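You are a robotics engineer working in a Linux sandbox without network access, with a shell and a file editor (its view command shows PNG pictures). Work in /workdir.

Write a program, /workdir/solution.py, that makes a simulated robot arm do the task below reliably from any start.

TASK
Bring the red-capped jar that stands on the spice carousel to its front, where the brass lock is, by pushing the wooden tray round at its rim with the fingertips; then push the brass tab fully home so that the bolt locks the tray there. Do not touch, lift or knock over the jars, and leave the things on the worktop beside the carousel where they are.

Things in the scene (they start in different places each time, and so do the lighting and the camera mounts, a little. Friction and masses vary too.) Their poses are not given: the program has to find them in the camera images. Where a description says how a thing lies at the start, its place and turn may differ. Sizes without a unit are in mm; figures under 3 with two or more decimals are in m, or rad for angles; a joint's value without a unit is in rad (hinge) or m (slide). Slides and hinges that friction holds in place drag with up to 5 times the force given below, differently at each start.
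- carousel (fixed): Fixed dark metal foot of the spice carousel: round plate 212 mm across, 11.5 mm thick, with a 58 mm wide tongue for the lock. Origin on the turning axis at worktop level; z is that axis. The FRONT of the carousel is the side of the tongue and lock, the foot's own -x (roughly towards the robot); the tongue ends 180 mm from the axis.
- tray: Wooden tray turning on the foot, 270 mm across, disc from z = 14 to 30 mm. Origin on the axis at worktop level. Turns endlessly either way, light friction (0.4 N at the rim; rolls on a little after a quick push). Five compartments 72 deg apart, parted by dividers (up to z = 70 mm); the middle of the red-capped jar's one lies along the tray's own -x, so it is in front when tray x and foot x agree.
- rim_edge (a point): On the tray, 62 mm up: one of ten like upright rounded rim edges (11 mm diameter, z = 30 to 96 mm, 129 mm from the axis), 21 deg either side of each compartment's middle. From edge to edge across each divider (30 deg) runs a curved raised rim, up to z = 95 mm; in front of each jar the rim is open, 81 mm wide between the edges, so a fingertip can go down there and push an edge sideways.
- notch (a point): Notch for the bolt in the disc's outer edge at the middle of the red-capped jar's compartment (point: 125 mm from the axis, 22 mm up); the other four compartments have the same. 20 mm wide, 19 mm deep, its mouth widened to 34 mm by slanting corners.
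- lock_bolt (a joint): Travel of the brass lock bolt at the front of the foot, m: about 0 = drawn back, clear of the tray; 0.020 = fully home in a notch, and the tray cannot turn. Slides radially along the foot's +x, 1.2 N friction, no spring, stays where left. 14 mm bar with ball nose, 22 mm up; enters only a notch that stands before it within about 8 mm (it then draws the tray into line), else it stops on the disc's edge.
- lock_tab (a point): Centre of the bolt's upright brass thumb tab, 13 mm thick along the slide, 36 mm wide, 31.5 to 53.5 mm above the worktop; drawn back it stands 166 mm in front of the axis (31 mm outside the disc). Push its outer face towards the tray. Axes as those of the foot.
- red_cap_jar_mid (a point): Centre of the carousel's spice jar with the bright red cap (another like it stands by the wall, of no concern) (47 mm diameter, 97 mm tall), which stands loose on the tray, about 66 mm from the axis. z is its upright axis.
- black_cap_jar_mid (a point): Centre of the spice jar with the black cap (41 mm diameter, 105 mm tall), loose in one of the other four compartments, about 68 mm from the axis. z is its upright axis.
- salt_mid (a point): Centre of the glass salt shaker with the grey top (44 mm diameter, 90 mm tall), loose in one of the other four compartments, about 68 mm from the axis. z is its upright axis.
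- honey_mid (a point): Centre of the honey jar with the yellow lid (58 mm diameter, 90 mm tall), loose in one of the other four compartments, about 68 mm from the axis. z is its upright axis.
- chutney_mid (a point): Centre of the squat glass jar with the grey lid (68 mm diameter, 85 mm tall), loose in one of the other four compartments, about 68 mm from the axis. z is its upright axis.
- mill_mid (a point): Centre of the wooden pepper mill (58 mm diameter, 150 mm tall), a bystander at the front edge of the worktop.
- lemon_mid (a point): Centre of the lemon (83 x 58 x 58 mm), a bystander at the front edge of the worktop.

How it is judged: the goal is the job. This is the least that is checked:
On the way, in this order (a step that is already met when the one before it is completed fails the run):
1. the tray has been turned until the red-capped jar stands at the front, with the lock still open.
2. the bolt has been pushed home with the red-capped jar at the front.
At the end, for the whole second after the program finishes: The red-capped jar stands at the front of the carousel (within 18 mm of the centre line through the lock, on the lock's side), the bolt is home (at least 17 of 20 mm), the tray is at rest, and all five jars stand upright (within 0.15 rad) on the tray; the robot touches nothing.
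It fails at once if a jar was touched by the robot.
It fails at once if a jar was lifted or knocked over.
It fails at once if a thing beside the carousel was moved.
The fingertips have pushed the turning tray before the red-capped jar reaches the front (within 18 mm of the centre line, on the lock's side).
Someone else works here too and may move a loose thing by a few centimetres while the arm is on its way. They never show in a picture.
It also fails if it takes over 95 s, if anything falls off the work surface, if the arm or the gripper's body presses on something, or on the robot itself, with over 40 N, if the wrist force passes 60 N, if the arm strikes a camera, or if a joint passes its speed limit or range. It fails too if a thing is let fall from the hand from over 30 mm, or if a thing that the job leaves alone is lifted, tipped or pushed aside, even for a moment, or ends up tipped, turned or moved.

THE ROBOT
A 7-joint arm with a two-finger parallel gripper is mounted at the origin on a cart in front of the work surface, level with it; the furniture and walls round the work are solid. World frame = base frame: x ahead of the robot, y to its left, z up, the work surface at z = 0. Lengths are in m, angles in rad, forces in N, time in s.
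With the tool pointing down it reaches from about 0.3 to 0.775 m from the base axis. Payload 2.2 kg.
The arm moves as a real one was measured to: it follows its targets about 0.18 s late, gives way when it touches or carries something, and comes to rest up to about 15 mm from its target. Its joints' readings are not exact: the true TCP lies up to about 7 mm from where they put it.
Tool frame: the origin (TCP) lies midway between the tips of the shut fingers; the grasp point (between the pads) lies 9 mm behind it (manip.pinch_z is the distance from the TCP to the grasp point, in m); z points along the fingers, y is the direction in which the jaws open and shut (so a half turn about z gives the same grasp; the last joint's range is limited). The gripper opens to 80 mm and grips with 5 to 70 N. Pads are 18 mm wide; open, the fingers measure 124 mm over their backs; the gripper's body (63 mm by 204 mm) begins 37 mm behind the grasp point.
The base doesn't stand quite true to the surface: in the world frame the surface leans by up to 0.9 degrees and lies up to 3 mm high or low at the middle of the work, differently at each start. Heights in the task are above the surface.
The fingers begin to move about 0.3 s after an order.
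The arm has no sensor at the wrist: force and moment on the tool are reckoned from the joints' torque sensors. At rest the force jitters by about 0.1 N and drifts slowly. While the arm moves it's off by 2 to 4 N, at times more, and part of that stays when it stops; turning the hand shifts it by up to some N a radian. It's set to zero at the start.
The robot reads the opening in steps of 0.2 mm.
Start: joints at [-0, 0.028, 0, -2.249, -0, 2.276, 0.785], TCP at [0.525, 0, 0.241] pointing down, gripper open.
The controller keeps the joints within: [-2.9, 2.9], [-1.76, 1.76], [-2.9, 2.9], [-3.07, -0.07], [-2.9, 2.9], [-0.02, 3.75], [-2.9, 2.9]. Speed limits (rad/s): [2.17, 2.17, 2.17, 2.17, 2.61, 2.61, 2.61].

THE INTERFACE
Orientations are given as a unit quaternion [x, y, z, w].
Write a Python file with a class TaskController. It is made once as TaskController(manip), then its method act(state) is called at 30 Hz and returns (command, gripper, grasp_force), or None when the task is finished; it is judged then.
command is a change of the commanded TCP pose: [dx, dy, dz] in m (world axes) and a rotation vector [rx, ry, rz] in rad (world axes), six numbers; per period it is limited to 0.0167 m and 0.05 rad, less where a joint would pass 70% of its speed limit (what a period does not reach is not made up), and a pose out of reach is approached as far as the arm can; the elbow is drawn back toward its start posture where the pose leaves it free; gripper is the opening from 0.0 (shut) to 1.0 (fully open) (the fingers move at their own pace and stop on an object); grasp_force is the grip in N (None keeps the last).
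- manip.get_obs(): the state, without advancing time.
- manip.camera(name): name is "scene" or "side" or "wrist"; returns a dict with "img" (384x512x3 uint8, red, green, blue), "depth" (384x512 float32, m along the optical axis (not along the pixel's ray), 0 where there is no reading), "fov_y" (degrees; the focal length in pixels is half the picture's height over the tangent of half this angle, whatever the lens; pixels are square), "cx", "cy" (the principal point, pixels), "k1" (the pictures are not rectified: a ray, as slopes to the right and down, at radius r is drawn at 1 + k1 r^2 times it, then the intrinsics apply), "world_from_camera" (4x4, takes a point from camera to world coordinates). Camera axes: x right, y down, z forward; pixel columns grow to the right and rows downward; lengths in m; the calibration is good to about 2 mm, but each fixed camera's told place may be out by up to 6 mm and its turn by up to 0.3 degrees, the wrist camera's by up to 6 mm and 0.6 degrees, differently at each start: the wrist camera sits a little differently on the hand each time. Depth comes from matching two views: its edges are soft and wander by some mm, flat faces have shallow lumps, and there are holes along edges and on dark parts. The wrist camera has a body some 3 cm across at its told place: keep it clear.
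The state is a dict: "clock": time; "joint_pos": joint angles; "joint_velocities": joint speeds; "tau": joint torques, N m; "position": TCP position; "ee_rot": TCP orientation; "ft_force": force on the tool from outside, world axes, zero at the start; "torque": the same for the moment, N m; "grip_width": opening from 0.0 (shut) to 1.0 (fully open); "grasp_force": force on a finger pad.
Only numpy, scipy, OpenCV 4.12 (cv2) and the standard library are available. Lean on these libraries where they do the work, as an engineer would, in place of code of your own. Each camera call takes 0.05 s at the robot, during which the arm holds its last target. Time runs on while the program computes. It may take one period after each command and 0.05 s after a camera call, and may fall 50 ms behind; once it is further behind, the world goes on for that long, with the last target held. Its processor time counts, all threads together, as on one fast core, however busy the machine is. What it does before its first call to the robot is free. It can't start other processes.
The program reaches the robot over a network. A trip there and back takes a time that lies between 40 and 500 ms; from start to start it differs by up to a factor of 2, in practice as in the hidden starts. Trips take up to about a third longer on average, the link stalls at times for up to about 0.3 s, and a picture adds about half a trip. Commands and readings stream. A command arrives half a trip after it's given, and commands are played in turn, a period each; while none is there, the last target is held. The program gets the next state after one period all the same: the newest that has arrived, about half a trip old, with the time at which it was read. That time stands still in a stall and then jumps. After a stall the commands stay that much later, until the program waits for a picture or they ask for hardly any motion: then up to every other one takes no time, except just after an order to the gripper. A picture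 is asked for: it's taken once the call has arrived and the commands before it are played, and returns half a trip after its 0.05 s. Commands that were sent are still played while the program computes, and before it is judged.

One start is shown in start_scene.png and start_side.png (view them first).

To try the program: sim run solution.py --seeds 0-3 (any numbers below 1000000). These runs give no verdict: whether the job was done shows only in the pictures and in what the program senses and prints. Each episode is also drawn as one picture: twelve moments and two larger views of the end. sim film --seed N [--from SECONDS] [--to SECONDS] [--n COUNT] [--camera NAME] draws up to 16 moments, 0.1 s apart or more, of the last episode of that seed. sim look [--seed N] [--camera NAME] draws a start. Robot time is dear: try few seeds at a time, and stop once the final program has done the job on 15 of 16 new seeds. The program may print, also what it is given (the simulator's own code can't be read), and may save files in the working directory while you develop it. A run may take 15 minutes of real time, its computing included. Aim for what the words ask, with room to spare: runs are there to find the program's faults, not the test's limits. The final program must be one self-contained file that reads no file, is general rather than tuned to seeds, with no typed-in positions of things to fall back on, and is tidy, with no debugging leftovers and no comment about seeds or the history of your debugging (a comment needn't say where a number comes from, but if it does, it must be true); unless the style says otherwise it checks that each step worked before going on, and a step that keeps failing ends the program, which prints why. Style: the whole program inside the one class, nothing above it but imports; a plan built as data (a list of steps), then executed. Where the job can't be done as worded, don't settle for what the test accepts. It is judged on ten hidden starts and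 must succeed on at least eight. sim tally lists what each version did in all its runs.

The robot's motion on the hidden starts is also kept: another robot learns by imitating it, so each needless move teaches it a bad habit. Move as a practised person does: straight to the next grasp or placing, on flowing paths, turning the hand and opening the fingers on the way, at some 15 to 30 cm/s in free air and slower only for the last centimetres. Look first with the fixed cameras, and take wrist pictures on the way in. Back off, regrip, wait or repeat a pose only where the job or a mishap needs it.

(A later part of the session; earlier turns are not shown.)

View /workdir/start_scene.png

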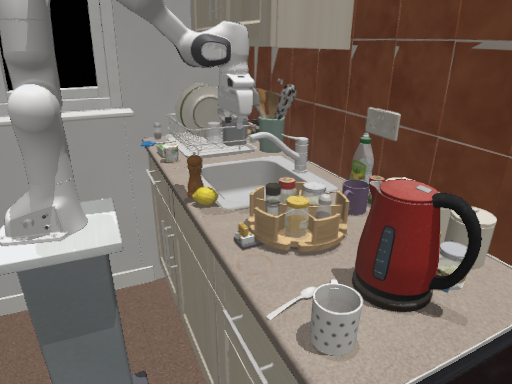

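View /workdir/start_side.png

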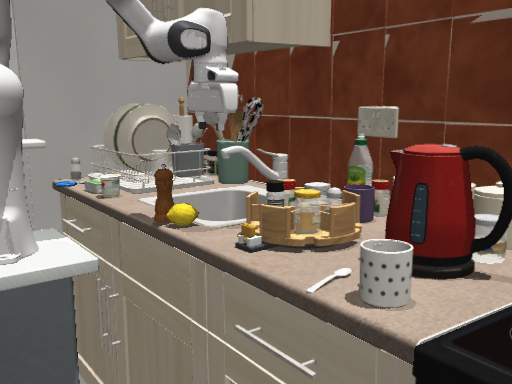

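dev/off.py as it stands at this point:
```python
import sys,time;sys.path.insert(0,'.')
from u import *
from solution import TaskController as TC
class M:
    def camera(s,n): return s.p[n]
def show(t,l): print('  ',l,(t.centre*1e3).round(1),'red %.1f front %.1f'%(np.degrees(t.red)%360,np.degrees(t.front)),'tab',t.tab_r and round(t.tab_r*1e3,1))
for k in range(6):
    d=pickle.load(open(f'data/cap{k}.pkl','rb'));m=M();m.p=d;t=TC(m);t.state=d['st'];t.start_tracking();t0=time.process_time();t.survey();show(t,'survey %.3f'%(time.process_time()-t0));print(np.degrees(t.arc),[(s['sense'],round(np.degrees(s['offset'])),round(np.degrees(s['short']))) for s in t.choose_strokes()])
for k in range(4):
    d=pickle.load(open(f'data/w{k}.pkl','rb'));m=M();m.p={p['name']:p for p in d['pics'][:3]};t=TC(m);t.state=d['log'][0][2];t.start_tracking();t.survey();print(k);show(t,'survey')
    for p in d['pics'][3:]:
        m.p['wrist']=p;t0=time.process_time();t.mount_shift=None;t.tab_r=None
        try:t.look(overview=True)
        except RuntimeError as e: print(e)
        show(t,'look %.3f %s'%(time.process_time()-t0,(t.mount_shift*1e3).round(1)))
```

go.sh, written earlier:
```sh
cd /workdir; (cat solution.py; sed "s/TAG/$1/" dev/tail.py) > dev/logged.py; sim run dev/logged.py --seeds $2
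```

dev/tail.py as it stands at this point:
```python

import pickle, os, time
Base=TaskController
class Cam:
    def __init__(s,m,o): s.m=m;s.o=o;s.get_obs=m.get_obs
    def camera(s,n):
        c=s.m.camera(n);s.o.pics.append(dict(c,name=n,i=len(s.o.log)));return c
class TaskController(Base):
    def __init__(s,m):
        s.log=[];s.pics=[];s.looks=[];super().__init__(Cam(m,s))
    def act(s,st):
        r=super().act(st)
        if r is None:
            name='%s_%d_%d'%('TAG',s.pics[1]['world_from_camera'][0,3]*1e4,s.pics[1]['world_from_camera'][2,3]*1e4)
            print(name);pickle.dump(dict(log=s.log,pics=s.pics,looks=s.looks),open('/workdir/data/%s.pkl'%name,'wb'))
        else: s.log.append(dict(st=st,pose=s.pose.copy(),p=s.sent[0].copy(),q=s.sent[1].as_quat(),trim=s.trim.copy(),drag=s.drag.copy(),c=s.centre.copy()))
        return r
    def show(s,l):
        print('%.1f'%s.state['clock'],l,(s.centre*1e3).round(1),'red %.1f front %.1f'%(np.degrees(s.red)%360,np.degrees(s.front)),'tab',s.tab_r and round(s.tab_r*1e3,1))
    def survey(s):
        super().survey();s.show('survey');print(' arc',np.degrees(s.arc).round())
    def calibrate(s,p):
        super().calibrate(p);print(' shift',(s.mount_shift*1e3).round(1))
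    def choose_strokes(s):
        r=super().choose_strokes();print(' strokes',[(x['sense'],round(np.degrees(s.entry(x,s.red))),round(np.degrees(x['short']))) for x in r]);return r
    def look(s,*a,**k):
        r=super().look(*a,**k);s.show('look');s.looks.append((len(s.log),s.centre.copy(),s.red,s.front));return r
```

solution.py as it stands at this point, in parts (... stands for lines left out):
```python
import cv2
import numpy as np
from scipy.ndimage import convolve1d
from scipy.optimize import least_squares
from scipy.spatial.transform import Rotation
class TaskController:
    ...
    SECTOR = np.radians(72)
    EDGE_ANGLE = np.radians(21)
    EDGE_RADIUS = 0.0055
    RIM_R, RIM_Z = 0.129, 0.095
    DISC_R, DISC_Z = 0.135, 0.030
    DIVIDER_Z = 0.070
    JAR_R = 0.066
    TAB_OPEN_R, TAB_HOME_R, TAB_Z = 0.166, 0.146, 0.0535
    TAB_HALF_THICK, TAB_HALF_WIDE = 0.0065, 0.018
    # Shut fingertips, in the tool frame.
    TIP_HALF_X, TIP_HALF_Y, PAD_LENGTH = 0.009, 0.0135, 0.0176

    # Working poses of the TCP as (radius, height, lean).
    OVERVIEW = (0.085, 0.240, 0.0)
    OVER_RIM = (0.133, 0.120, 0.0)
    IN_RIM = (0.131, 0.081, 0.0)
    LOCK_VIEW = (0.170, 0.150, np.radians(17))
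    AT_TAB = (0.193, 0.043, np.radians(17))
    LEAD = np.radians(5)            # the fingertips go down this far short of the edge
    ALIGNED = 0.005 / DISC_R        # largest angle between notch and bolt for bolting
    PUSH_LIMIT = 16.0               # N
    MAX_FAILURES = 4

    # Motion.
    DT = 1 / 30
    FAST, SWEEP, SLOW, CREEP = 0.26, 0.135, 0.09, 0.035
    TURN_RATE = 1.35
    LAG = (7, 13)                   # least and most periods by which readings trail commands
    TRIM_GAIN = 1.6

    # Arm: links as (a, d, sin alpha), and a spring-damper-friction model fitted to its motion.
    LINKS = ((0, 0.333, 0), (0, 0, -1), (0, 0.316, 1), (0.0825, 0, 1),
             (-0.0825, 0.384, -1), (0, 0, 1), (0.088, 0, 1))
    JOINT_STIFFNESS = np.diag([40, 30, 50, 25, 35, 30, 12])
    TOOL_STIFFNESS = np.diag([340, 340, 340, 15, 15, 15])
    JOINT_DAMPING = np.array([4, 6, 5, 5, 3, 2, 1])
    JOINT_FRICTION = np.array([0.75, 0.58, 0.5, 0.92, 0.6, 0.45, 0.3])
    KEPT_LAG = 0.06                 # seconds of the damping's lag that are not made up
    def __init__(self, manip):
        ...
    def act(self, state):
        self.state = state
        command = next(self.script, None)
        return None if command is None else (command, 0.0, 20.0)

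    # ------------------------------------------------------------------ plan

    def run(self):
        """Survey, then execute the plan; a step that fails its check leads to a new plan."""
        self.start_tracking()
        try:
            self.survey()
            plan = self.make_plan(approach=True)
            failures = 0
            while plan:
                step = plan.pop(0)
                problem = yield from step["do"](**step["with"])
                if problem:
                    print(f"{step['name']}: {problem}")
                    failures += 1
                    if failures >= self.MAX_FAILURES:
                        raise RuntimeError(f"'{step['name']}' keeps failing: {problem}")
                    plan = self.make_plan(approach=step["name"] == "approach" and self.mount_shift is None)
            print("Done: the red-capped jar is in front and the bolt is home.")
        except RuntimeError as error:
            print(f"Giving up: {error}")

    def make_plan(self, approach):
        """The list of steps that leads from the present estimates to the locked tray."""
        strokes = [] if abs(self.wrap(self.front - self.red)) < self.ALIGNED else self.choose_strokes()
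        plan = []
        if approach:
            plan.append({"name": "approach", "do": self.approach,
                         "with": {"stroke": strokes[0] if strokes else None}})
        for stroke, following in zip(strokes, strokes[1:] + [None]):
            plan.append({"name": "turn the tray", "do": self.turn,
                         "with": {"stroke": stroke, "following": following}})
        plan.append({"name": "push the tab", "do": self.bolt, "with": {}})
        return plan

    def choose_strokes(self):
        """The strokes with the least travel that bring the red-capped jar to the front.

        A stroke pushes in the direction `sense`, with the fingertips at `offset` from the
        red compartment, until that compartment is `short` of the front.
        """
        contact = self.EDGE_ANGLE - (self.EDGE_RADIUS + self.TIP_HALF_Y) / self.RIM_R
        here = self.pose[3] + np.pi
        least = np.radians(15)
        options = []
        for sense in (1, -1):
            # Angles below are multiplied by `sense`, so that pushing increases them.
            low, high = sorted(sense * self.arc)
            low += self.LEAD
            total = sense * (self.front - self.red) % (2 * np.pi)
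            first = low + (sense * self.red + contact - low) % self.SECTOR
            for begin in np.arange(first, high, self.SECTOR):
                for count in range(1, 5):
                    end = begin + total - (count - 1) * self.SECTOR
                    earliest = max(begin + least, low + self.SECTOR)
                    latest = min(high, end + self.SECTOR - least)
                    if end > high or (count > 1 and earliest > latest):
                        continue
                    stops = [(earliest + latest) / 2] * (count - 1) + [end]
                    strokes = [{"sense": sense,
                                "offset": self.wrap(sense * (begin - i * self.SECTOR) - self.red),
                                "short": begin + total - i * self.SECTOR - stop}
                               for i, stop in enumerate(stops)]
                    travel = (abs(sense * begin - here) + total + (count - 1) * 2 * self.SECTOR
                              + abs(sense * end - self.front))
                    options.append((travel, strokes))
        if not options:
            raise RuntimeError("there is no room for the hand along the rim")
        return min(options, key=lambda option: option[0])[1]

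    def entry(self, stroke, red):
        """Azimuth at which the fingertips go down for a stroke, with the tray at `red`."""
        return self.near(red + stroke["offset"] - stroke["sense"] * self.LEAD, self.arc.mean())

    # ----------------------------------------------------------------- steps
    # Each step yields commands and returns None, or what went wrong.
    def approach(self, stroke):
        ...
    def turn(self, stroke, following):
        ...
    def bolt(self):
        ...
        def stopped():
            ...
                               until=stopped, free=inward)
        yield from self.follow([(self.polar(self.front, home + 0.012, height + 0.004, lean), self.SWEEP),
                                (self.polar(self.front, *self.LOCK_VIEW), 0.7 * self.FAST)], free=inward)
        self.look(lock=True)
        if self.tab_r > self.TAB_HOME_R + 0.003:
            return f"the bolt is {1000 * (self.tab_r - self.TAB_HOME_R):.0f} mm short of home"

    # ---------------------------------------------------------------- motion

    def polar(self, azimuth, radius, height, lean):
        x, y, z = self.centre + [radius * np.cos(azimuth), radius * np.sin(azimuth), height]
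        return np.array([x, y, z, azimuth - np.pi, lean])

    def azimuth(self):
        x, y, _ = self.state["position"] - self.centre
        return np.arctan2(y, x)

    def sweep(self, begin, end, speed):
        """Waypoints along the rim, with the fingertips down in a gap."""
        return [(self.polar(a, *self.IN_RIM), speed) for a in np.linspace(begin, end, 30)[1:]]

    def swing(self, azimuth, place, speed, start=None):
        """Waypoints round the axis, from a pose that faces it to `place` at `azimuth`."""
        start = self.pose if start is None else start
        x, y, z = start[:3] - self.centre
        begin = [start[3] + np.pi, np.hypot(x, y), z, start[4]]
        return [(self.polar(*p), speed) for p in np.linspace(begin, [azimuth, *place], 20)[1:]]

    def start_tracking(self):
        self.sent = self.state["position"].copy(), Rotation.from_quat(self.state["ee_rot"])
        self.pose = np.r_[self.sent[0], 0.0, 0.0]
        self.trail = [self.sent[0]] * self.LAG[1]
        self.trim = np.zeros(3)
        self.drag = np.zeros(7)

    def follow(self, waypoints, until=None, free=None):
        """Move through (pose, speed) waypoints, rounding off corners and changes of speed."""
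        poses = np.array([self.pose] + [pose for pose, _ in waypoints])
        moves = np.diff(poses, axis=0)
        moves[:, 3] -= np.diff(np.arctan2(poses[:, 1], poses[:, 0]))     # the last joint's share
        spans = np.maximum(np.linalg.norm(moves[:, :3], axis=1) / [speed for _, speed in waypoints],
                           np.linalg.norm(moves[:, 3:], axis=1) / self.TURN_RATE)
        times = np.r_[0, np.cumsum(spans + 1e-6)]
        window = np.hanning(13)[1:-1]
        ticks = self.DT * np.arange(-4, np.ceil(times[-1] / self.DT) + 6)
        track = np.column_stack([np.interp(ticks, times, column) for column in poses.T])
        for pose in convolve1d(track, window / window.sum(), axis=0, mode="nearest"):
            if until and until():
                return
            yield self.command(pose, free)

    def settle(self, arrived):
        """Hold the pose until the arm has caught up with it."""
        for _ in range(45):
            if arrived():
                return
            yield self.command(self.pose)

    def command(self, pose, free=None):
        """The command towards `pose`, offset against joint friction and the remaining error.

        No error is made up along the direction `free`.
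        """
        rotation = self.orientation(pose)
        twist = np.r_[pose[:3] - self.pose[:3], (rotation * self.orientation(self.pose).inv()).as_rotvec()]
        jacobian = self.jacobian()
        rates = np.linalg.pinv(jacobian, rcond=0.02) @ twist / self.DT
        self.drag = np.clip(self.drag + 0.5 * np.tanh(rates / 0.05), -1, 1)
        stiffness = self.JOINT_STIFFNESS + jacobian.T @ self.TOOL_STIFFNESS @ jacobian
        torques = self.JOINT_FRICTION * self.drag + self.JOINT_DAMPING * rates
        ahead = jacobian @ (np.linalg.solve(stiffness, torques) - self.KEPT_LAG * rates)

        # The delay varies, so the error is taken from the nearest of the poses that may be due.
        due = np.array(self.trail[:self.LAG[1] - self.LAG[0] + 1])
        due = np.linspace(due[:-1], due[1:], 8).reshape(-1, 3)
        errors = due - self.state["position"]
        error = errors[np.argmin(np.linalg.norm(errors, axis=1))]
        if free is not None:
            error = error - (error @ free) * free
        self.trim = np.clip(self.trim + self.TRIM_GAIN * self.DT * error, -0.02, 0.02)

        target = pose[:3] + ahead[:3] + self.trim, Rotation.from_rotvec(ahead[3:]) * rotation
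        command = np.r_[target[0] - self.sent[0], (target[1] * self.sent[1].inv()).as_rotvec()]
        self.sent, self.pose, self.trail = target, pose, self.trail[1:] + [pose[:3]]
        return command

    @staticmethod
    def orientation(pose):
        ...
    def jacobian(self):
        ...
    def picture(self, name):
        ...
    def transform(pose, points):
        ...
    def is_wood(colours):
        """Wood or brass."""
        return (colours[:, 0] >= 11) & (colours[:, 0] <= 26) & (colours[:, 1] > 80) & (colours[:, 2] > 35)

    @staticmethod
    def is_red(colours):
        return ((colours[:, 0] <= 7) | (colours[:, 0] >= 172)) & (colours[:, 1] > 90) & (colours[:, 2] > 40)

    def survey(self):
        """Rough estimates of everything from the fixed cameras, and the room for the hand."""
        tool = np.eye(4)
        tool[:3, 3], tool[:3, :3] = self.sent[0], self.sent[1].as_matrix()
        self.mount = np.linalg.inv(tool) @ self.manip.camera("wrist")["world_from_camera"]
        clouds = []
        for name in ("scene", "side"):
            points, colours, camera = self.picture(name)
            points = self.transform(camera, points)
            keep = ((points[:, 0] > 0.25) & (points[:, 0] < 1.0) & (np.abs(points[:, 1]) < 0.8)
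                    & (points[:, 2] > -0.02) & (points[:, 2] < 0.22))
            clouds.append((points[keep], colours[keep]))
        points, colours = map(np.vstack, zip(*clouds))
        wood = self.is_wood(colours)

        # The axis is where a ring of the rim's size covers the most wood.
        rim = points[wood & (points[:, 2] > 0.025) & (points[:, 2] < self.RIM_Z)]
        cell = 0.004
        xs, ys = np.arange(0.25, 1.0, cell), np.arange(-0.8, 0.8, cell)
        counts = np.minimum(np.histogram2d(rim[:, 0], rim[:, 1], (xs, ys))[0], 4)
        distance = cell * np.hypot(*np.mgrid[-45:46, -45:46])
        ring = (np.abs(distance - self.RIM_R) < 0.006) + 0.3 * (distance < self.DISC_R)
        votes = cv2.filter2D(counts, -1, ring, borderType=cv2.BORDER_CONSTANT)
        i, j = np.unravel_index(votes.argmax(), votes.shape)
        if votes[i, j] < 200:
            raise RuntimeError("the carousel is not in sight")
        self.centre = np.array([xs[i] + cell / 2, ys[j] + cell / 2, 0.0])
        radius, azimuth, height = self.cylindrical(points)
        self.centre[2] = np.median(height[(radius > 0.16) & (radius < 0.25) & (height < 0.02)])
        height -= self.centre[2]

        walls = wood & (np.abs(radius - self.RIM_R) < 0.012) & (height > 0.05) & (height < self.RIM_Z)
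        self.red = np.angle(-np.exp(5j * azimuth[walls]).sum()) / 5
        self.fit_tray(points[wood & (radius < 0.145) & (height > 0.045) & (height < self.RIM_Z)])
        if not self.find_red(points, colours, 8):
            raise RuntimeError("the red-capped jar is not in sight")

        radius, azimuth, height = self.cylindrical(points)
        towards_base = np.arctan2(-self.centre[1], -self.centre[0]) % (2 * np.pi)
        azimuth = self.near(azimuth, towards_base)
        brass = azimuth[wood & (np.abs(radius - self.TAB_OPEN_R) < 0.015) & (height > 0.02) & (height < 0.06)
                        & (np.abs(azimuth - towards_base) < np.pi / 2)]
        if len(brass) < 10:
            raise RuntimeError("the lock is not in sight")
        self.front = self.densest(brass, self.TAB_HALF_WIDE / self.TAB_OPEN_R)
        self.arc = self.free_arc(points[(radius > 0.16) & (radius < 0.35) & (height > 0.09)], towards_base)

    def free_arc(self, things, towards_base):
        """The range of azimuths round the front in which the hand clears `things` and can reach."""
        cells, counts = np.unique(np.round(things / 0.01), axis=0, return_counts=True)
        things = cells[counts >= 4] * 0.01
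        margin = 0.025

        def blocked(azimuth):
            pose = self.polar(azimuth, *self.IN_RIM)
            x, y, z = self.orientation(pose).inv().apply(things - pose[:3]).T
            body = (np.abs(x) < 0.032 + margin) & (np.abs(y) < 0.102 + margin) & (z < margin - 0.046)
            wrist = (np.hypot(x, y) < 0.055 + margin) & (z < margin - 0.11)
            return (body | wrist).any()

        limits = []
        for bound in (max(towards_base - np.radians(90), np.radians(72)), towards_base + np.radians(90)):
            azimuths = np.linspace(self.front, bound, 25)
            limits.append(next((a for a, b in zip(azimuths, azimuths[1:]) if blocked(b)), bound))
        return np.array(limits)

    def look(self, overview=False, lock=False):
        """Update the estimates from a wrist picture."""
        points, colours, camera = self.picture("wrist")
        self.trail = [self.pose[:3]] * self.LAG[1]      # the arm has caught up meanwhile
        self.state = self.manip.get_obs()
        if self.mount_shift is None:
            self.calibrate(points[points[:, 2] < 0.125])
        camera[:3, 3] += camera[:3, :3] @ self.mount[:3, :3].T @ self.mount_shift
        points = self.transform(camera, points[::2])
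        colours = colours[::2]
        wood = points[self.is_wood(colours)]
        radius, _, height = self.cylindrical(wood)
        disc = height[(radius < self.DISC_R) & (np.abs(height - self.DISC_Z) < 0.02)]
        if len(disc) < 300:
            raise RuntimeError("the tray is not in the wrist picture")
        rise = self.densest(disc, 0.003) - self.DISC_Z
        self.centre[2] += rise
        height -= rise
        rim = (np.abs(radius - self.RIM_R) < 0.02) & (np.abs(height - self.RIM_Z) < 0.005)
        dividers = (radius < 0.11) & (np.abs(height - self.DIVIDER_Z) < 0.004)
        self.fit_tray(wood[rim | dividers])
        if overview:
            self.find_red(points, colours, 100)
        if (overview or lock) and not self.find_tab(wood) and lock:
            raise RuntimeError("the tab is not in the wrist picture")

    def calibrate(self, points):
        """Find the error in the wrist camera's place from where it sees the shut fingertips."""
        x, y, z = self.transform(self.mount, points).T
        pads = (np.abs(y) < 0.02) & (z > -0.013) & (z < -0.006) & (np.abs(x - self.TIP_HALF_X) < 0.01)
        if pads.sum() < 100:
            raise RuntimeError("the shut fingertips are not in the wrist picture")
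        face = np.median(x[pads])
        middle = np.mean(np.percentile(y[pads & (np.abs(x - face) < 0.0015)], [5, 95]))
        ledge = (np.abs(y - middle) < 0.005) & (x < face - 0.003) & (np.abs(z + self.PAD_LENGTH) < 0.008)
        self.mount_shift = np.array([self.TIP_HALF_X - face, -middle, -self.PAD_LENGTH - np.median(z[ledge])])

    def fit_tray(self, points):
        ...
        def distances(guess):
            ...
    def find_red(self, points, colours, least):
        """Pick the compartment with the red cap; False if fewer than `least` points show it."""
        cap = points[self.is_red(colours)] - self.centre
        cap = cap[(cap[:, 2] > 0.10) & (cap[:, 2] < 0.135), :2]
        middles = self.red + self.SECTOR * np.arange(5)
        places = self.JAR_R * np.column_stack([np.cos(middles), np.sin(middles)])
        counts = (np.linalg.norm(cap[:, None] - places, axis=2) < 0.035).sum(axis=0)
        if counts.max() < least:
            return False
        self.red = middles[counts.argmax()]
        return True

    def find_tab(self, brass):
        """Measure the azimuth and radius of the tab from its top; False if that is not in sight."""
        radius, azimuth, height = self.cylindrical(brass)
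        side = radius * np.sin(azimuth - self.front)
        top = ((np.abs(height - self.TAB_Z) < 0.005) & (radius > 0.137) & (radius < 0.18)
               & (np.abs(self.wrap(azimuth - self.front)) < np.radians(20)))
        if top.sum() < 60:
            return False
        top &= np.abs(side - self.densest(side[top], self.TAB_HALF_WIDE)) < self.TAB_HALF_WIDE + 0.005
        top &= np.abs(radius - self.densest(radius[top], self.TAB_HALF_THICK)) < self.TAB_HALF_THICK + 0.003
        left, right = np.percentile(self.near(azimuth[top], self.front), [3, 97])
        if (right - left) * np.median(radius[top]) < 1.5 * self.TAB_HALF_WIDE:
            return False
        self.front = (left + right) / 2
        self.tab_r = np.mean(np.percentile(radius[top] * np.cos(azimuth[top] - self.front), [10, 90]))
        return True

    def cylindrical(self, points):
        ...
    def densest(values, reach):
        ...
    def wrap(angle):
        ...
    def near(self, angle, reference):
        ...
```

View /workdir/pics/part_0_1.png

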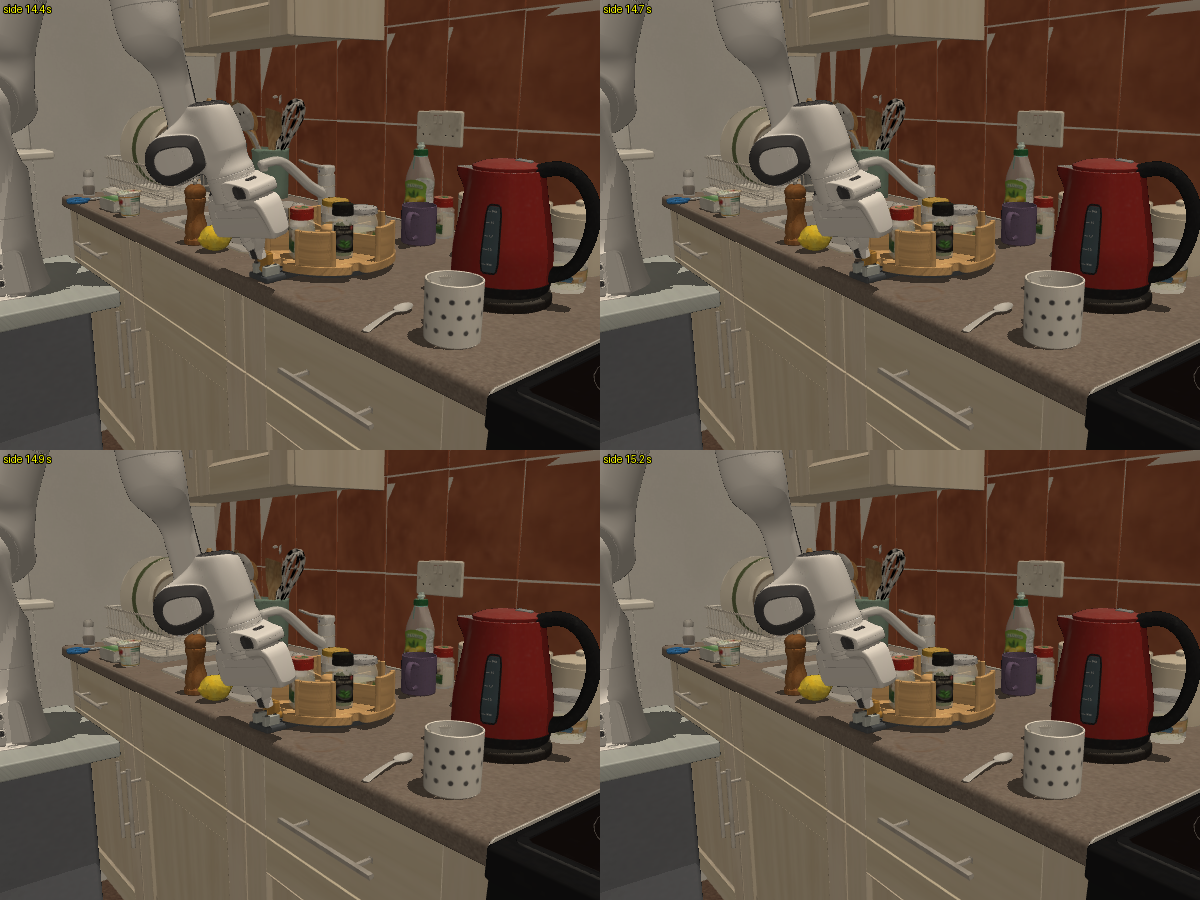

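```bash
cd /workdir; python - <<'E'
s=open('solution.py').read()
def between(a,b,new):
    global s
    i=s.index(a);j=s.index(b,i);s=s[:i]+new+s[j:]
def rep(a,b):
    global s
    assert s.count(a)==1,a
    s=s.replace(a,b)
between("    LOCK_VIEW =","    # Arm: links",'''    LOCK_VIEW = (0.175, 0.145, np.radians(20))
    AT_TAB = (0.193, 0.0425, np.radians(20))
    LEAD = np.radians(5)            # the fingertips go down this far short of the edge
    GIVE = np.radians(0.7)          # a stroke is aimed this much further, as the arm gives way
    ALIGNED = 0.006 / DISC_R        # largest angle between notch and bolt for bolting
    FORCE_LIMIT = 22.0              # N; a push ends at this rise in force
    MAX_FAILURES = 5

    # Motion.
    DT = 1 / 30
    FAST, SWEEP, SLOW, CREEP = 0.26, 0.15, 0.09, 0.04       # m/s
    TURN_RATE = 1.4                 # rad/s
    LAG = (7, 24)                   # least and most periods by which readings trail commands
    TRIM_GAIN = 1.6                 # 1/s

''')
between("    def run(self):","    def choose_strokes",'''    def run(self):
        """Survey, plan and execute; after a failed step, plan again from where things stand."""
        self.start()
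        lost = True
        for _ in range(self.MAX_FAILURES):
            try:
                if lost:
                    yield from self.rise()
                    self.survey()
                problem = yield from self.execute(self.make_plan(approach=lost))
                lost = False
            except RuntimeError as error:
                problem, lost = str(error), True
            if not problem:
                print("Done: the red-capped jar is in front and the bolt is home.")
                return
            print(f"Failed: {problem}.")
        print(f"Giving up after {self.MAX_FAILURES} failures; the last: {problem}.")

    @staticmethod
    def execute(plan):
        """Do the steps in turn, up to the first that reports a problem."""
        for step, *arguments in plan:
            problem = yield from step(*arguments)
            if problem:
                return problem

    def make_plan(self, approach):
        """The list of (step, arguments...) that leads from the present state to the locked tray."""
        aligned = abs(self.wrap(self.front - self.red)) < self.ALIGNED
        strokes = [] if aligned else self.choose_strokes()
        plan = []
        if approach:
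            plan.append((self.approach, self.entry(strokes[0]) if strokes else self.front))
        plan += [(self.turn, stroke, following) for stroke, following in zip(strokes, strokes[1:] + [None])]
        plan.append((self.bolt,))
        return plan

''')
between("    def entry(","    # ---------------------------------------------------------------- motion",'''    def entry(self, stroke):
        """Azimuth at which the fingertips go down for a stroke."""
        return self.near(self.red + stroke["offset"] - stroke["sense"] * self.LEAD, self.arc.mean())

    # ----------------------------------------------------------------- steps
    # A step yields commands. It returns None if it worked and a problem if it fell short;
    # it raises RuntimeError if it has lost track of the tray.

    def approach(self, azimuth):
        """Fly in over the first gap, shutting the fingers, and measure the carousel from above."""
        yield from self.follow([(self.polar(azimuth, *self.OVERVIEW), self.FAST)])
        for _ in range(60):
            if self.state["grip_width"] < 0.03:
                break
            yield self.command(self.pose)
        expected = self.red
        points, colours = yield from self.look()
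        self.find_red(points, colours, 400)
        self.find_tab(points, colours)
        if abs(self.wrap(self.red - expected)) > np.radians(8):
            return "the tray does not stand as the fixed cameras saw it"

    def turn(self, stroke, following):
        """Push one rim edge round, lift out, and go on to the next gap or to the lock."""
        sense = stroke["sense"]
        goal = self.front - sense * stroke["short"]
        entry = self.entry(stroke)
        touch = entry + sense * self.LEAD
        end = touch + self.near(goal - self.red, sense * np.pi / 2) + sense * self.GIVE
        ease = sense * min(np.radians(4), abs(end - touch) / 2)
        idle = self.state["ft_force"]

        def blocked():
            down = self.pose[2] < self.centre[2] + self.IN_RIM[1] + 0.001
            return ((down and np.linalg.norm(self.error) > 0.011)
                    or np.linalg.norm(self.state["ft_force"] - idle) > 1.4 * self.FORCE_LIMIT)

        # Gentle at first touch and at the end, so that the tray does not roll on.
        path = (self.swing(self.pose, entry, self.OVER_RIM)
                + [(self.polar(entry, *self.IN_RIM), self.SLOW)]
                + self.sweep(entry, touch + ease / 2, 0.8 * self.SLOW)
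                + self.sweep(touch + ease / 2, end - ease, self.SWEEP)
                + self.sweep(end - ease, end, self.SLOW if following else self.CREEP))
        if (yield from self.follow(path, until=blocked)):
            raise RuntimeError("the fingertips were blocked at the rim")

        self.red = goal
        lifted = self.polar(end - sense * self.LEAD / 2, *self.OVER_RIM)
        if following:
            onward = self.swing(lifted, self.entry(following), self.OVER_RIM)
        else:
            onward = self.swing(lifted, self.front, self.LOCK_VIEW)
        yield from self.follow([(lifted, self.SWEEP)] + onward)
        if following:
            yield from self.look()
            miss, allowed = self.wrap(self.red - goal), np.radians(8)
        else:
            yield from self.look_at_lock()
            miss, allowed = self.wrap(self.red - self.front), self.ALIGNED
        if abs(miss) > allowed:
            return f"the tray stopped {np.degrees(miss):.1f} degrees from its goal"

    def bolt(self):
        """Push the tab until it stops, withdraw, and see that the bolt is home."""
        radius, height, lean = self.AT_TAB
        home = self.TAB_HOME_R + self.TAB_HALF_THICK + self.TIP_HALF_X * np.cos(lean)
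        inward = -np.array([np.cos(self.front), np.sin(self.front), 0])
        idle = self.state["ft_force"]

        def stopped():
            speed = self.jacobian()[:3] @ self.state["joint_velocities"] @ inward
            there = max(self.cylindrical(self.state["position"])[0] - 0.004,
                        self.cylindrical(self.pose[:3])[0]) < home
            return (there and speed < 0.008) or (idle - self.state["ft_force"]) @ inward > self.FORCE_LIMIT

        # The arm gives way, so its target has to go well past home.
        yield from self.follow([(self.polar(self.front, radius, height + 0.03, lean), 0.7 * self.FAST),
                                (self.polar(self.front, radius, height, lean), self.SLOW),
                                (self.polar(self.front, home - 0.035, height, lean), self.CREEP)],
                               until=stopped, free=inward)
        yield from self.follow([(self.polar(self.front, home + 0.012, height + 0.004, lean), self.SWEEP),
                                (self.polar(self.front, *self.LOCK_VIEW), 0.7 * self.FAST)], free=inward)
        yield from self.look_at_lock()
        if self.tab_r > self.TAB_HOME_R + 0.0025:
            return f"the bolt is {1000 * (self.tab_r - self.TAB_HOME_R):.0f} mm short of home"

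    def rise(self):
        """Go straight up out of the fixed cameras' way, if the hand is down at the carousel."""
        if self.pose[2] < self.OVERVIEW[1] - 0.02:
            yield from self.follow([(np.r_[self.pose[:2], self.OVERVIEW[1], self.pose[3], 0], self.SWEEP)])

''')
between("    def azimuth(self):","    def sweep(","")
between("    def swing(","    def follow(",'''    def swing(self, start, azimuth, place):
        """Waypoints in free air round the axis, from the pose `start` to `place` at `azimuth`."""
        radius, _, height = self.cylindrical(start[:3])
        begin = [start[3] + np.pi, radius, height, start[4]]
        return [(self.polar(*p), self.FAST) for p in np.linspace(begin, [azimuth, *place], 20)[1:]]

    def start(self):
        """Take over the arm at rest, and note where the wrist camera is told to sit on the hand."""
        position, rotation = self.state["position"], Rotation.from_quat(self.state["ee_rot"])
        self.sent = position, rotation          # the arm's target
        self.pose = np.r_[position, 0.0, 0.0]   # the pose that the TCP is meant to have
        self.trail = [position] * self.LAG[1]   # its latest positions, oldest first
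        self.error = np.zeros(3)                # how far the TCP is off that trail
        self.trim = np.zeros(3)                 # the integral of that error
        self.drag = np.zeros(7)                 # the way each joint last moved, -1 to 1
        self.clock = self.state["clock"]
        tool = np.eye(4)
        tool[:3, :3], tool[:3, 3] = rotation.as_matrix(), position
        self.mount = np.linalg.inv(tool) @ self.manip.camera("wrist")["world_from_camera"]

''')
rep('''        """Move through (pose, speed) waypoints, rounding off corners and changes of speed."""''','''        """Move through (pose, speed) waypoints, rounding off corners and changes of speed.

        Returns True if `until` cut the move short.
        """''')
rep("                return\n            yield self.command(pose, free)\n","                return True\n            yield self.command(pose, free)\n        return False\n")
between("    def settle(","    def command(","")
between("        # The delay varies","        target = pose",'''        # The link's delay varies, so the error is taken from the nearest point of the trail,
        # and only from fresh readings.
        if self.state["clock"] > self.clock:
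            self.clock = self.state["clock"]
            due = np.array(self.trail[:1 - self.LAG[0]])
            errors = np.linspace(due[:-1], due[1:], 8).reshape(-1, 3) - self.state["position"]
            self.error = errors[np.argmin(np.linalg.norm(errors, axis=1))]
            error = self.error if free is None else self.error - (self.error @ free) * free
            self.trim = np.clip(self.trim + self.TRIM_GAIN * self.DT * error, -0.012, 0.012)

''')
between("    def survey(self):","    def free_arc(",'''    def survey(self):
        """Rough estimates from the fixed cameras: of the tray, and the first time of its foot too."""
        clouds = []
        for name in ("scene", "side"):
            points, colours, camera = self.picture(name)
            points = self.transform(camera, points)
            keep = ((points[:, 0] > 0.25) & (points[:, 0] < 1.0) & (np.abs(points[:, 1]) < 0.8)
                    & (points[:, 2] > -0.02) & (points[:, 2] < 0.22))
            clouds.append((points[keep], colours[keep]))
        points, colours = map(np.vstack, zip(*clouds))
        wood = points[self.is_wood(colours)]
        if self.arc is None:
            self.find_axis(points, wood)

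        radius, azimuth, height = self.cylindrical(wood)
        walls = (radius < 0.145) & (height > 0.045) & (height < self.RIM_Z)
        rim = walls & (np.abs(radius - self.RIM_R) < 0.012)
        self.red = np.angle(-np.exp(5j * azimuth[rim]).sum()) / 5       # some compartment's middle
        self.fit_tray(wood[walls])
        if not self.find_red(points, colours, 8):
            raise RuntimeError("the red-capped jar is not in sight")
        if self.arc is None:
            towards_base = np.arctan2(-self.centre[1], -self.centre[0]) % (2 * np.pi)
            self.find_lock(wood, towards_base)
            self.arc = self.free_arc(points, towards_base)

    def find_axis(self, points, wood):
        """The axis is where a ring of the rim's size covers the most wood."""
        rim = wood[(wood[:, 2] > 0.025) & (wood[:, 2] < self.RIM_Z)]
        cell = 0.004
        xs, ys = np.arange(0.25, 1.0, cell), np.arange(-0.8, 0.8, cell)
        counts = np.minimum(np.histogram2d(rim[:, 0], rim[:, 1], (xs, ys))[0], 4)
        distance = cell * np.hypot(*np.mgrid[-40:41, -40:41])
        ring = (np.abs(distance - self.RIM_R) < 0.006) + 0.3 * (distance < self.DISC_R)
        votes = cv2.filter2D(counts, -1, ring, borderType=cv2.BORDER_CONSTANT)
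        i, j = np.unravel_index(votes.argmax(), votes.shape)
        if votes[i, j] < 200:
            raise RuntimeError("the carousel is not in sight")
        self.centre = np.array([xs[i] + cell / 2, ys[j] + cell / 2, 0.0])
        radius, _, height = self.cylindrical(points)
        self.centre[2] = np.median(height[(radius > 0.16) & (radius < 0.25) & (height < 0.02)])

    def find_lock(self, wood, towards_base):
        """The front is where brass stands outside the disc, on the robot's side."""
        radius, azimuth, height = self.cylindrical(wood)
        azimuth = self.near(azimuth, towards_base)
        brass = azimuth[(np.abs(radius - self.TAB_OPEN_R) < 0.015) & (height > 0.02) & (height < 0.06)
                        & (np.abs(azimuth - towards_base) < np.pi / 2)]
        if len(brass) < 10:
            raise RuntimeError("the lock is not in sight")
        self.front = self.densest(brass, self.TAB_HALF_WIDE / self.TAB_OPEN_R)

''')
between("    def free_arc(","        cells, counts",'''    def free_arc(self, points, towards_base):
        """The range of azimuths round the front in which the hand reaches and clears tall things."""
        radius, _, height = self.cylindrical(points)
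        things = points[(radius > 0.16) & (radius < 0.35) & (height > 0.09)]
''')
between("    def look(self","    def calibrate(",'''    def look(self):
        """Measure the tray in a wrist picture; returns the picture's points and colours."""
        for _ in range(3):                      # the arm is still gliding to a stop
            yield self.command(self.pose)
        points, colours, camera = self.picture("wrist")
        self.trail = [self.pose[:3]] * self.LAG[1]
        self.state = self.manip.get_obs()
        if self.mount_shift is None:
            self.calibrate(points[points[:, 2] < 0.125])
        camera[:3, 3] += camera[:3, :3] @ self.mount[:3, :3].T @ self.mount_shift
        points, colours = self.transform(camera, points[::2]), colours[::2]

        wood = points[self.is_wood(colours)]
        radius, _, height = self.cylindrical(wood)
        disc = height[(radius < self.DISC_R) & (np.abs(height - self.DISC_Z) < 0.02)]
        if len(disc) < 300:
            raise RuntimeError("the tray is not in the wrist picture")
        rise = self.densest(disc, 0.003) - self.DISC_Z
        self.centre[2] += rise
        height -= rise
        rim = (np.abs(radius - self.RIM_R) < 0.025) & (np.abs(height - self.RIM_Z) < 0.005)
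        dividers = (radius < 0.11) & (np.abs(height - self.DIVIDER_Z) < 0.004)
        self.fit_tray(wood[rim | dividers])
        return points, colours

    def look_at_lock(self):
        """Measure the tray and the tab in one picture, in which the red cap must show."""
        points, colours = yield from self.look()
        if not self.find_tab(points, colours):
            raise RuntimeError("the tab is not in the wrist picture")
        if not self.find_red(points, colours, 400):
            raise RuntimeError("the red-capped jar is not at the front")

''')
rep('''    def find_tab(self, brass):''','''    def find_tab(self, points, colours):''')
rep("self.cylindrical(brass)","self.cylindrical(points[self.is_wood(colours)])")
rep('''        self.mount_shift = np.array([self.TIP''','''        if ledge.sum() < 20:
            raise RuntimeError("the pads' upper ends are not in the wrist picture")
        self.mount_shift = np.array([self.TIP''')
rep('''        limits = []
''','''        # The last joint's range ends the arc on the robot's left.
        limits = []
''')
open('solution.py','w').write(s)

t=open('dev/tail.py').read()
t=t.replace("s.entry(x,s.red)","s.entry(x)")
t=t[:t.index("    def look(")]+'''    def look(s):
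        P,C=yield from super().look()
        s.looks.append((len(s.log),s.centre.copy(),s.red,s.front))
        r,a,h=s.cylindrical(P);m=(h>.108)&(h<.14)&(r<.125);o=[]
        for k in range(5):
            b=s.wrap(a-s.red-k*s.SECTOR);q=m&(abs(b)<.63)
            o.append('%d/%d'%(np.percentile(r[q],99)*1e3,np.percentile(h[q],90)*1e3) if q.sum()>800 else '-')
        s.show('look '+' '.join(o))
        return P,C
    def find_tab(s,*a):
        r=super().find_tab(*a);print('     tab',r,s.tab_r and round(s.tab_r*1e3,1),'front %.1f miss %.1f'%(np.degrees(s.front),np.degrees(s.wrap(s.red-s.front))));return r
'''
t=t.replace("        if r is None:\n","        if r is None:\n            s.manip.camera('scene')\n").replace("c=s.centre.copy()","c=s.centre.copy(),err=s.error.copy()")
open('dev/tail.py','w').write(t)
E
sed -i 's/start_tracking()/start()/' dev/off.py; OMP_NUM_THREADS=1 python dev/off.py 2>&1 | head -12; bash dev/go.sh C 3-8
```

```text
   survey 0.104 [ 584.6 -314.6   -8.1] red 254.8 front 173.5 tab None
[ 72.    238.872] [(-1, -85, 0)]
   survey 0.087 [ 541.6 -337.2    2.7] red 35.1 front 152.5 tab None
[ 72.     238.0898] [(1, 85, 0)]
   survey 0.083 [ 555.7 -254.6   -0.6] red 337.4 front 185.1 tab None
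[ 72.     245.3858] [(-1, -157, 90), (-1, -85, 0)]
   survey 0.081 [ 559.4 -247.2   -3. ] red 210.9 front 155.9 tab None
[ 72.    246.164] [(-1, -13, 0)]
   survey 0.094 [ 561.  -302.1    3.1] red 243.9 front 154.0 tab None
[ 72.     241.6957] [(-1, -13, 0)]
   survey 0.099 [ 548.4 -339.    -3.9] red 215.9 front 161.7 tab None
[ 72.     238.2761] [(-1, -13, 0)]
seed 3: ran (27.98 s, 0.07 s of it while the program computed)
  peaks (forces smoothed over 0.04 s; joint_speed as a share of its limit): {'wrist_N': 2.17, 'joint_speed': 0.57}
  printed:
    0.0 survey [ 584.2 -314.7   -7.6] red 255.6 front 172.8 tab None
     arc [ 72. 239.]
     strokes [(-1, 176, 0)]
     shift [ 0.  -1.   1.7]
    2.1 look 102/128 - - 93/119 113/134 [ 586.2 -320.8    0.7] red 256.3 front 172.8 tab None
         tab True 162.7 front 171.1 miss 85.2
    7.2 look 103/127 - - - - [ 5.879e+02 -3.142e+02  5.000e-01] red 170.8 front 171.1 tab 162.7
         tab True 163.3 front 171.8 miss -1.0
    Failed: the red-capped jar is not at the front.
    8.2 survey [ 5.831e+02 -3.147e+02  5.000e-01] red 169.8 front 171.8 tab 163.3
     arc [ 72. 239.]
    9.3 look 102/127 96/117 - - 110/135 [ 5.861e+02 -3.209e+02  3.000e-01] red 170.3 front 171.8 tab 163.3
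         tab True 162.7 front 171.2 miss -0.9
    12.0 look 103/127 - - - - [ 5.878e+02 -3.146e+02  4.000e-01] red 170.7 front 171.2 tab 162.7
         tab True 163.3 front 171.5 miss -0.8
    Failed: the red-capped jar is not at the front.
    13.0 survey [ 5.828e+02 -3.145e+02  4.000e-01] red 169.1 front 171.5 tab 163.3
     arc [ 72. 239.]
    14.2 look 102/127 96/117 - - 110/135 [ 5.861e+02 -3.208e+02  4.000e-01] red 170.3 front 171.5 tab 163.3
         tab True 162.4 front 171.4 miss -1.1
    17.0 look 103/127 - - - - [ 5.878e+02 -3.145e+02  4.000e-01] red 170.7 front 171.4 tab 162.4
         tab True 163.6 front 171.6 miss -0.9
    Failed: the red-capped jar is not at the front.
    18.0 survey [ 5.826e+02 -3.151e+02  4.000e-01] red 168.9 front 171.6 tab 163.6
     arc [ 72. 239.]
     strokes [(1, 176, 0)]
    19.1 look 102/127 96/117 - - 110/135 [ 5.860e+02 -3.206e+02  3.000e-01] red 170.3 front 171.6 tab 163.6
         tab True 162.4 front 171.5 miss -1.2
    21.8 look 103/127 - - - - [ 5.878e+02 -3.144e+02  4.000e-01] red 174.3 front 171.5 tab 162.4
         tab True 163.4 front 171.6 miss 2.6
    Failed: the red-capped jar is not at the front.
    22.8 survey [ 5.837e+02 -3.150e+02  4.000e-01] red 171.8 front 171.6 tab 163.4
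     arc [ 72. 239.]
    24.0 look 102/127 96/117 - - 109/135 [ 5.861e+02 -3.208e+02  4.000e-01] red 173.8 front 171.6 tab 163.4
         tab True 162.0 front 171.4 miss 2.4
    26.5 look 103/127 - - - - [ 5.878e+02 -3.142e+02  4.000e-01] red 174.3 front 171.4 tab 162.0
         tab True 163.3 front 171.6 miss 2.8
    Failed: the red-capped jar is not at the front.
    Giving up after 5 failures; the last: the red-capped jar is not at the front.
    C_1366_4400
seed 4: ran (27.43 s, 0.1 s of it while the program computed)
  peaks (forces smoothed over 0.04 s; joint_speed as a share of its limit): {'wrist_N': 2.08, 'joint_speed': 0.52}
  printed:
    0.0 survey [ 561.5 -302.1    3.5] red 243.2 front 155.8 tab None
     arc [ 72. 242.]
     strokes [(-1, 236, 0)]
     shift [ 0.9 -0.8 -5.4]
    2.4 look 101/129 95/115 - - 88/135 [ 564.6 -309.     6.2] red 243.5 front 155.8 tab None
         tab True 163.5 front 155.2 miss 88.3
    6.8 look 102/127 - - - - [ 569.7 -302.6    8.7] red 156.7 front 155.2 tab 163.5
         tab True 165.4 front 154.9 miss 1.8
    Failed: the red-capped jar is not at the front.
    7.7 survey [ 559.6 -302.5    8.7] red 156.8 front 154.9 tab 165.4
     arc [ 72. 242.]
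    8.9 look 101/128 95/117 - - 88/135 [ 568.1 -309.3    7. ] red 156.2 front 154.9 tab 165.4
         tab True 164.3 front 154.9 miss 1.3
    11.5 look 102/127 - - - - [ 569.6 -303.     8.5] red 156.8 front 154.9 tab 164.3
         tab True 165.4 front 154.7 miss 2.1
    Failed: the red-capped jar is not at the front.
    12.4 survey [ 560.7 -302.8    8.5] red 156.7 front 154.7 tab 165.4
     arc [ 72. 242.]
    13.7 look 102/128 95/117 - - 88/135 [ 568.  -309.5    7. ] red 156.2 front 154.7 tab 165.4
         tab True 164.1 front 154.7 miss 1.5
    16.4 look 102/127 - - - - [ 569.6 -302.9    8.5] red 156.7 front 154.7 tab 164.1
         tab True 165.4 front 154.9 miss 1.7
    Failed: the red-capped jar is not at the front.
    17.3 survey [ 560.9 -302.3    8.5] red 156.0 front 154.9 tab 165.4
     arc [ 72. 242.]
    18.6 look 102/128 95/117 - - 88/135 [ 568.1 -309.4    7. ] red 156.3 front 154.9 tab 165.4
         tab True 164.4 front 155.0 miss 1.3
    21.2 look 102/127 - - - - [ 569.6 -302.9    8.5] red 156.8 front 155.0 tab 164.4
         tab True 165.3 front 154.7 miss 2.0
    Failed: the red-capped jar is not at the front.
    22.1 survey [ 560.6 -303.     8.5] red 156.5 front 154.7 tab 165.3
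     arc [ 72. 242.]
    23.3 look 101/128 95/117 - - 87/135 [ 568.  -309.6    7.1] red 156.1 front 154.7 tab 165.3
         tab True 164.4 front 154.6 miss 1.5
    25.9 look 102/127 - - - - [ 569.6 -302.7    8.5] red 156.8 front 154.6 tab 164.4
         tab True 165.3 front 154.8 miss 2.0
    Failed: the red-capped jar is not at the front.
    Giving up after 5 failures; the last: the red-capped jar is not at the front.
    C_1539_4727
seed 5: ran (27.17 s, 0.05 s of it while the program computed)
  peaks (forces smoothed over 0.04 s; joint_speed as a share of its limit): {'wrist_N': 2.32, 'joint_speed': 0.52}
  printed:
    0.0 survey [ 547.8 -338.6   -3.7] red 215.8 front 162.5 tab None
     arc [ 72. 238.]
     strokes [(-1, 208, 0)]
     shift [-3.2 -1.7 -3.7]
    2.7 look 114/128 100/116 - - 80/118 [ 553.7 -347.3   -0.9] red 213.8 front 162.5 tab None
         tab True 163.7 front 161.1 miss 52.7
    6.3 look 114/127 - - - - [ 556.5 -340.2    1.7] red 161.7 front 161.1 tab 163.7
         tab True 165.3 front 161.1 miss 0.5
    Failed: the red-capped jar is not at the front.
    7.3 survey [ 549.2 -339.5    1.7] red 161.5 front 161.1 tab 165.3
     arc [ 72. 238.]
    8.6 look 115/127 100/117 - - 80/118 [ 5.545e+02 -3.475e+02  1.000e-01] red 160.8 front 161.1 tab 165.3
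         tab True 164.3 front 160.9 miss -0.1
    11.3 look 114/127 - - - - [ 555.9 -341.7    1.6] red 160.8 front 160.9 tab 164.3
         tab True 165.2 front 160.8 miss 0.0
    Failed: the red-capped jar is not at the front.
    12.3 survey [ 549.3 -339.6    1.6] red 161.2 front 160.8 tab 165.2
     arc [ 72. 238.]
    13.5 look 114/127 100/117 - - 80/118 [ 5.544e+02 -3.478e+02  1.000e-01] red 160.7 front 160.8 tab 165.2
         tab True 164.9 front 160.9 miss -0.2
    16.2 look 114/127 - - - - [ 556.2 -341.     1.6] red 161.2 front 160.9 tab 164.9
         tab True 165.5 front 160.9 miss 0.3
    Failed: the red-capped jar is not at the front.
    17.1 survey [ 548.6 -339.7    1.6] red 161.8 front 160.9 tab 165.5
     arc [ 72. 238.]
    18.3 look 114/127 100/117 - - 80/118 [ 5.543e+02 -3.478e+02  2.000e-01] red 160.7 front 160.9 tab 165.5
         tab True 164.2 front 160.7 miss 0.0
    20.9 look 114/127 - - - - [ 556.3 -341.4    1.6] red 161.0 front 160.7 tab 164.2
         tab True 165.7 front 160.8 miss 0.3
    Failed: the red-capped jar is not at the front.
    21.9 survey [ 549.4 -339.3    1.6] red 161.0 front 160.8 tab 165.7
     arc [ 72. 238.]
    23.1 look 114/127 100/117 - - 81/118 [ 5.542e+02 -3.478e+02  2.000e-01] red 160.7 front 160.8 tab 165.7
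         tab True 164.2 front 160.8 miss -0.1
    25.7 look 114/127 - - - - [ 556.3 -341.6    1.6] red 160.8 front 160.8 tab 164.2
         tab True 165.9 front 160.7 miss 0.2
    Failed: the red-capped jar is not at the front.
    Giving up after 5 failures; the last: the red-capped jar is not at the front.
    C_1454_4286
seed 6: ran (13.93 s)
  peaks (forces smoothed over 0.04 s; joint_speed as a share of its limit): {'wrist_N': 22.0, 'joint_speed': 0.52}
  printed:
    0.0 survey [ 593.  -255.3    4.4] red 297.7 front 164.1 tab None
     arc [ 72. 247.]
     strokes [(-1, 218, 0)]
     shift [ 0.4 -2.1  3.5]
    2.5 look 93/128 - - 80/118 94/121 [ 594.8 -266.2    4.6] red 296.6 front 164.1 tab None
         tab True 163.0 front 164.7 miss 131.9
    8.4 look 95/127 - - - - [ 597.6 -258.4    6.9] red 165.4 front 164.7 tab 163.0
         tab True 164.1 front 164.6 miss 0.8
    12.4 look 95/127 - - - - [ 597.4 -258.5    6.8] red 165.5 front 164.6 tab 164.1
         tab True 146.1 front 164.6 miss 0.8
    Done: the red-capped jar is in front and the bolt is home.
    C_1611_4692
seed 7: ran (11.76 s, 0.07 s of it while the program computed)
  peaks (forces smoothed over 0.04 s; joint_speed as a share of its limit): {'wrist_N': 16.6, 'joint_speed': 0.56}
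  printed:
    0.0 survey [ 550.4 -283.8   -3.2] red 69.6 front 158.0 tab None
     arc [ 72. 243.]
     strokes [(1, 77, 0)]
     shift [0.4 1.8 0.6]
    2.3 look 97/127 94/119 - - 103/136 [ 557.5 -292.9    4.8] red 68.9 front 158.0 tab None
         tab True 162.4 front 158.9 miss -90.0
    6.5 look 97/127 - - - - [ 558.3 -285.8    3.6] red 160.9 front 158.9 tab 162.4
         tab True 164.0 front 159.5 miss 1.4
    10.2 look 97/127 - - - - [ 558.2 -285.6    3.6] red 160.9 front 159.5 tab 164.0
         tab True 146.1 front 159.6 miss 1.3
    Done: the red-capped jar is in front and the bolt is home.
    C_1214_4238
seed 8: ran (14.48 s)
  peaks (forces smoothed over 0.04 s; joint_speed as a share of its limit): {'wrist_N': 24.23, 'joint_speed': 0.52}
  printed:
    0.0 survey [ 578.2 -245.2   -1.4] red 321.3 front 179.4 tab None
     arc [ 72. 247.]
     strokes [(-1, 242, 0)]
     shift [2.  2.2 0.6]
    2.6 look 88/128 - - 94/119 96/117 [ 578.7 -250.9    2.2] red 322.8 front 179.4 tab None
         tab True 163.8 front 178.5 miss 144.2
    8.7 look 90/127 - - - - [ 579.7 -243.9    4.4] red 179.1 front 178.5 tab 163.8
         tab True 165.1 front 178.7 miss 0.4
    12.9 look 89/127 - - - - [ 579.7 -244.3    4.3] red 179.0 front 178.7 tab 165.1
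         tab True 146.3 front 178.5 miss 0.6
    Done: the red-capped jar is in front and the bolt is home.
    C_1259_4628
seed 3 drawn, picture: /workdir/pics/film_27_3.png
seed 4 drawn, picture: /workdir/pics/film_27_4.png
seed 5 drawn, picture: /workdir/pics/film_27_5.png
seed 6 drawn, picture: /workdir/pics/film_27_6.png
seed 7 drawn, picture: /workdir/pics/film_27_7.png
seed 8 drawn, picture: /workdir/pics/film_27_8.png
6 run
```

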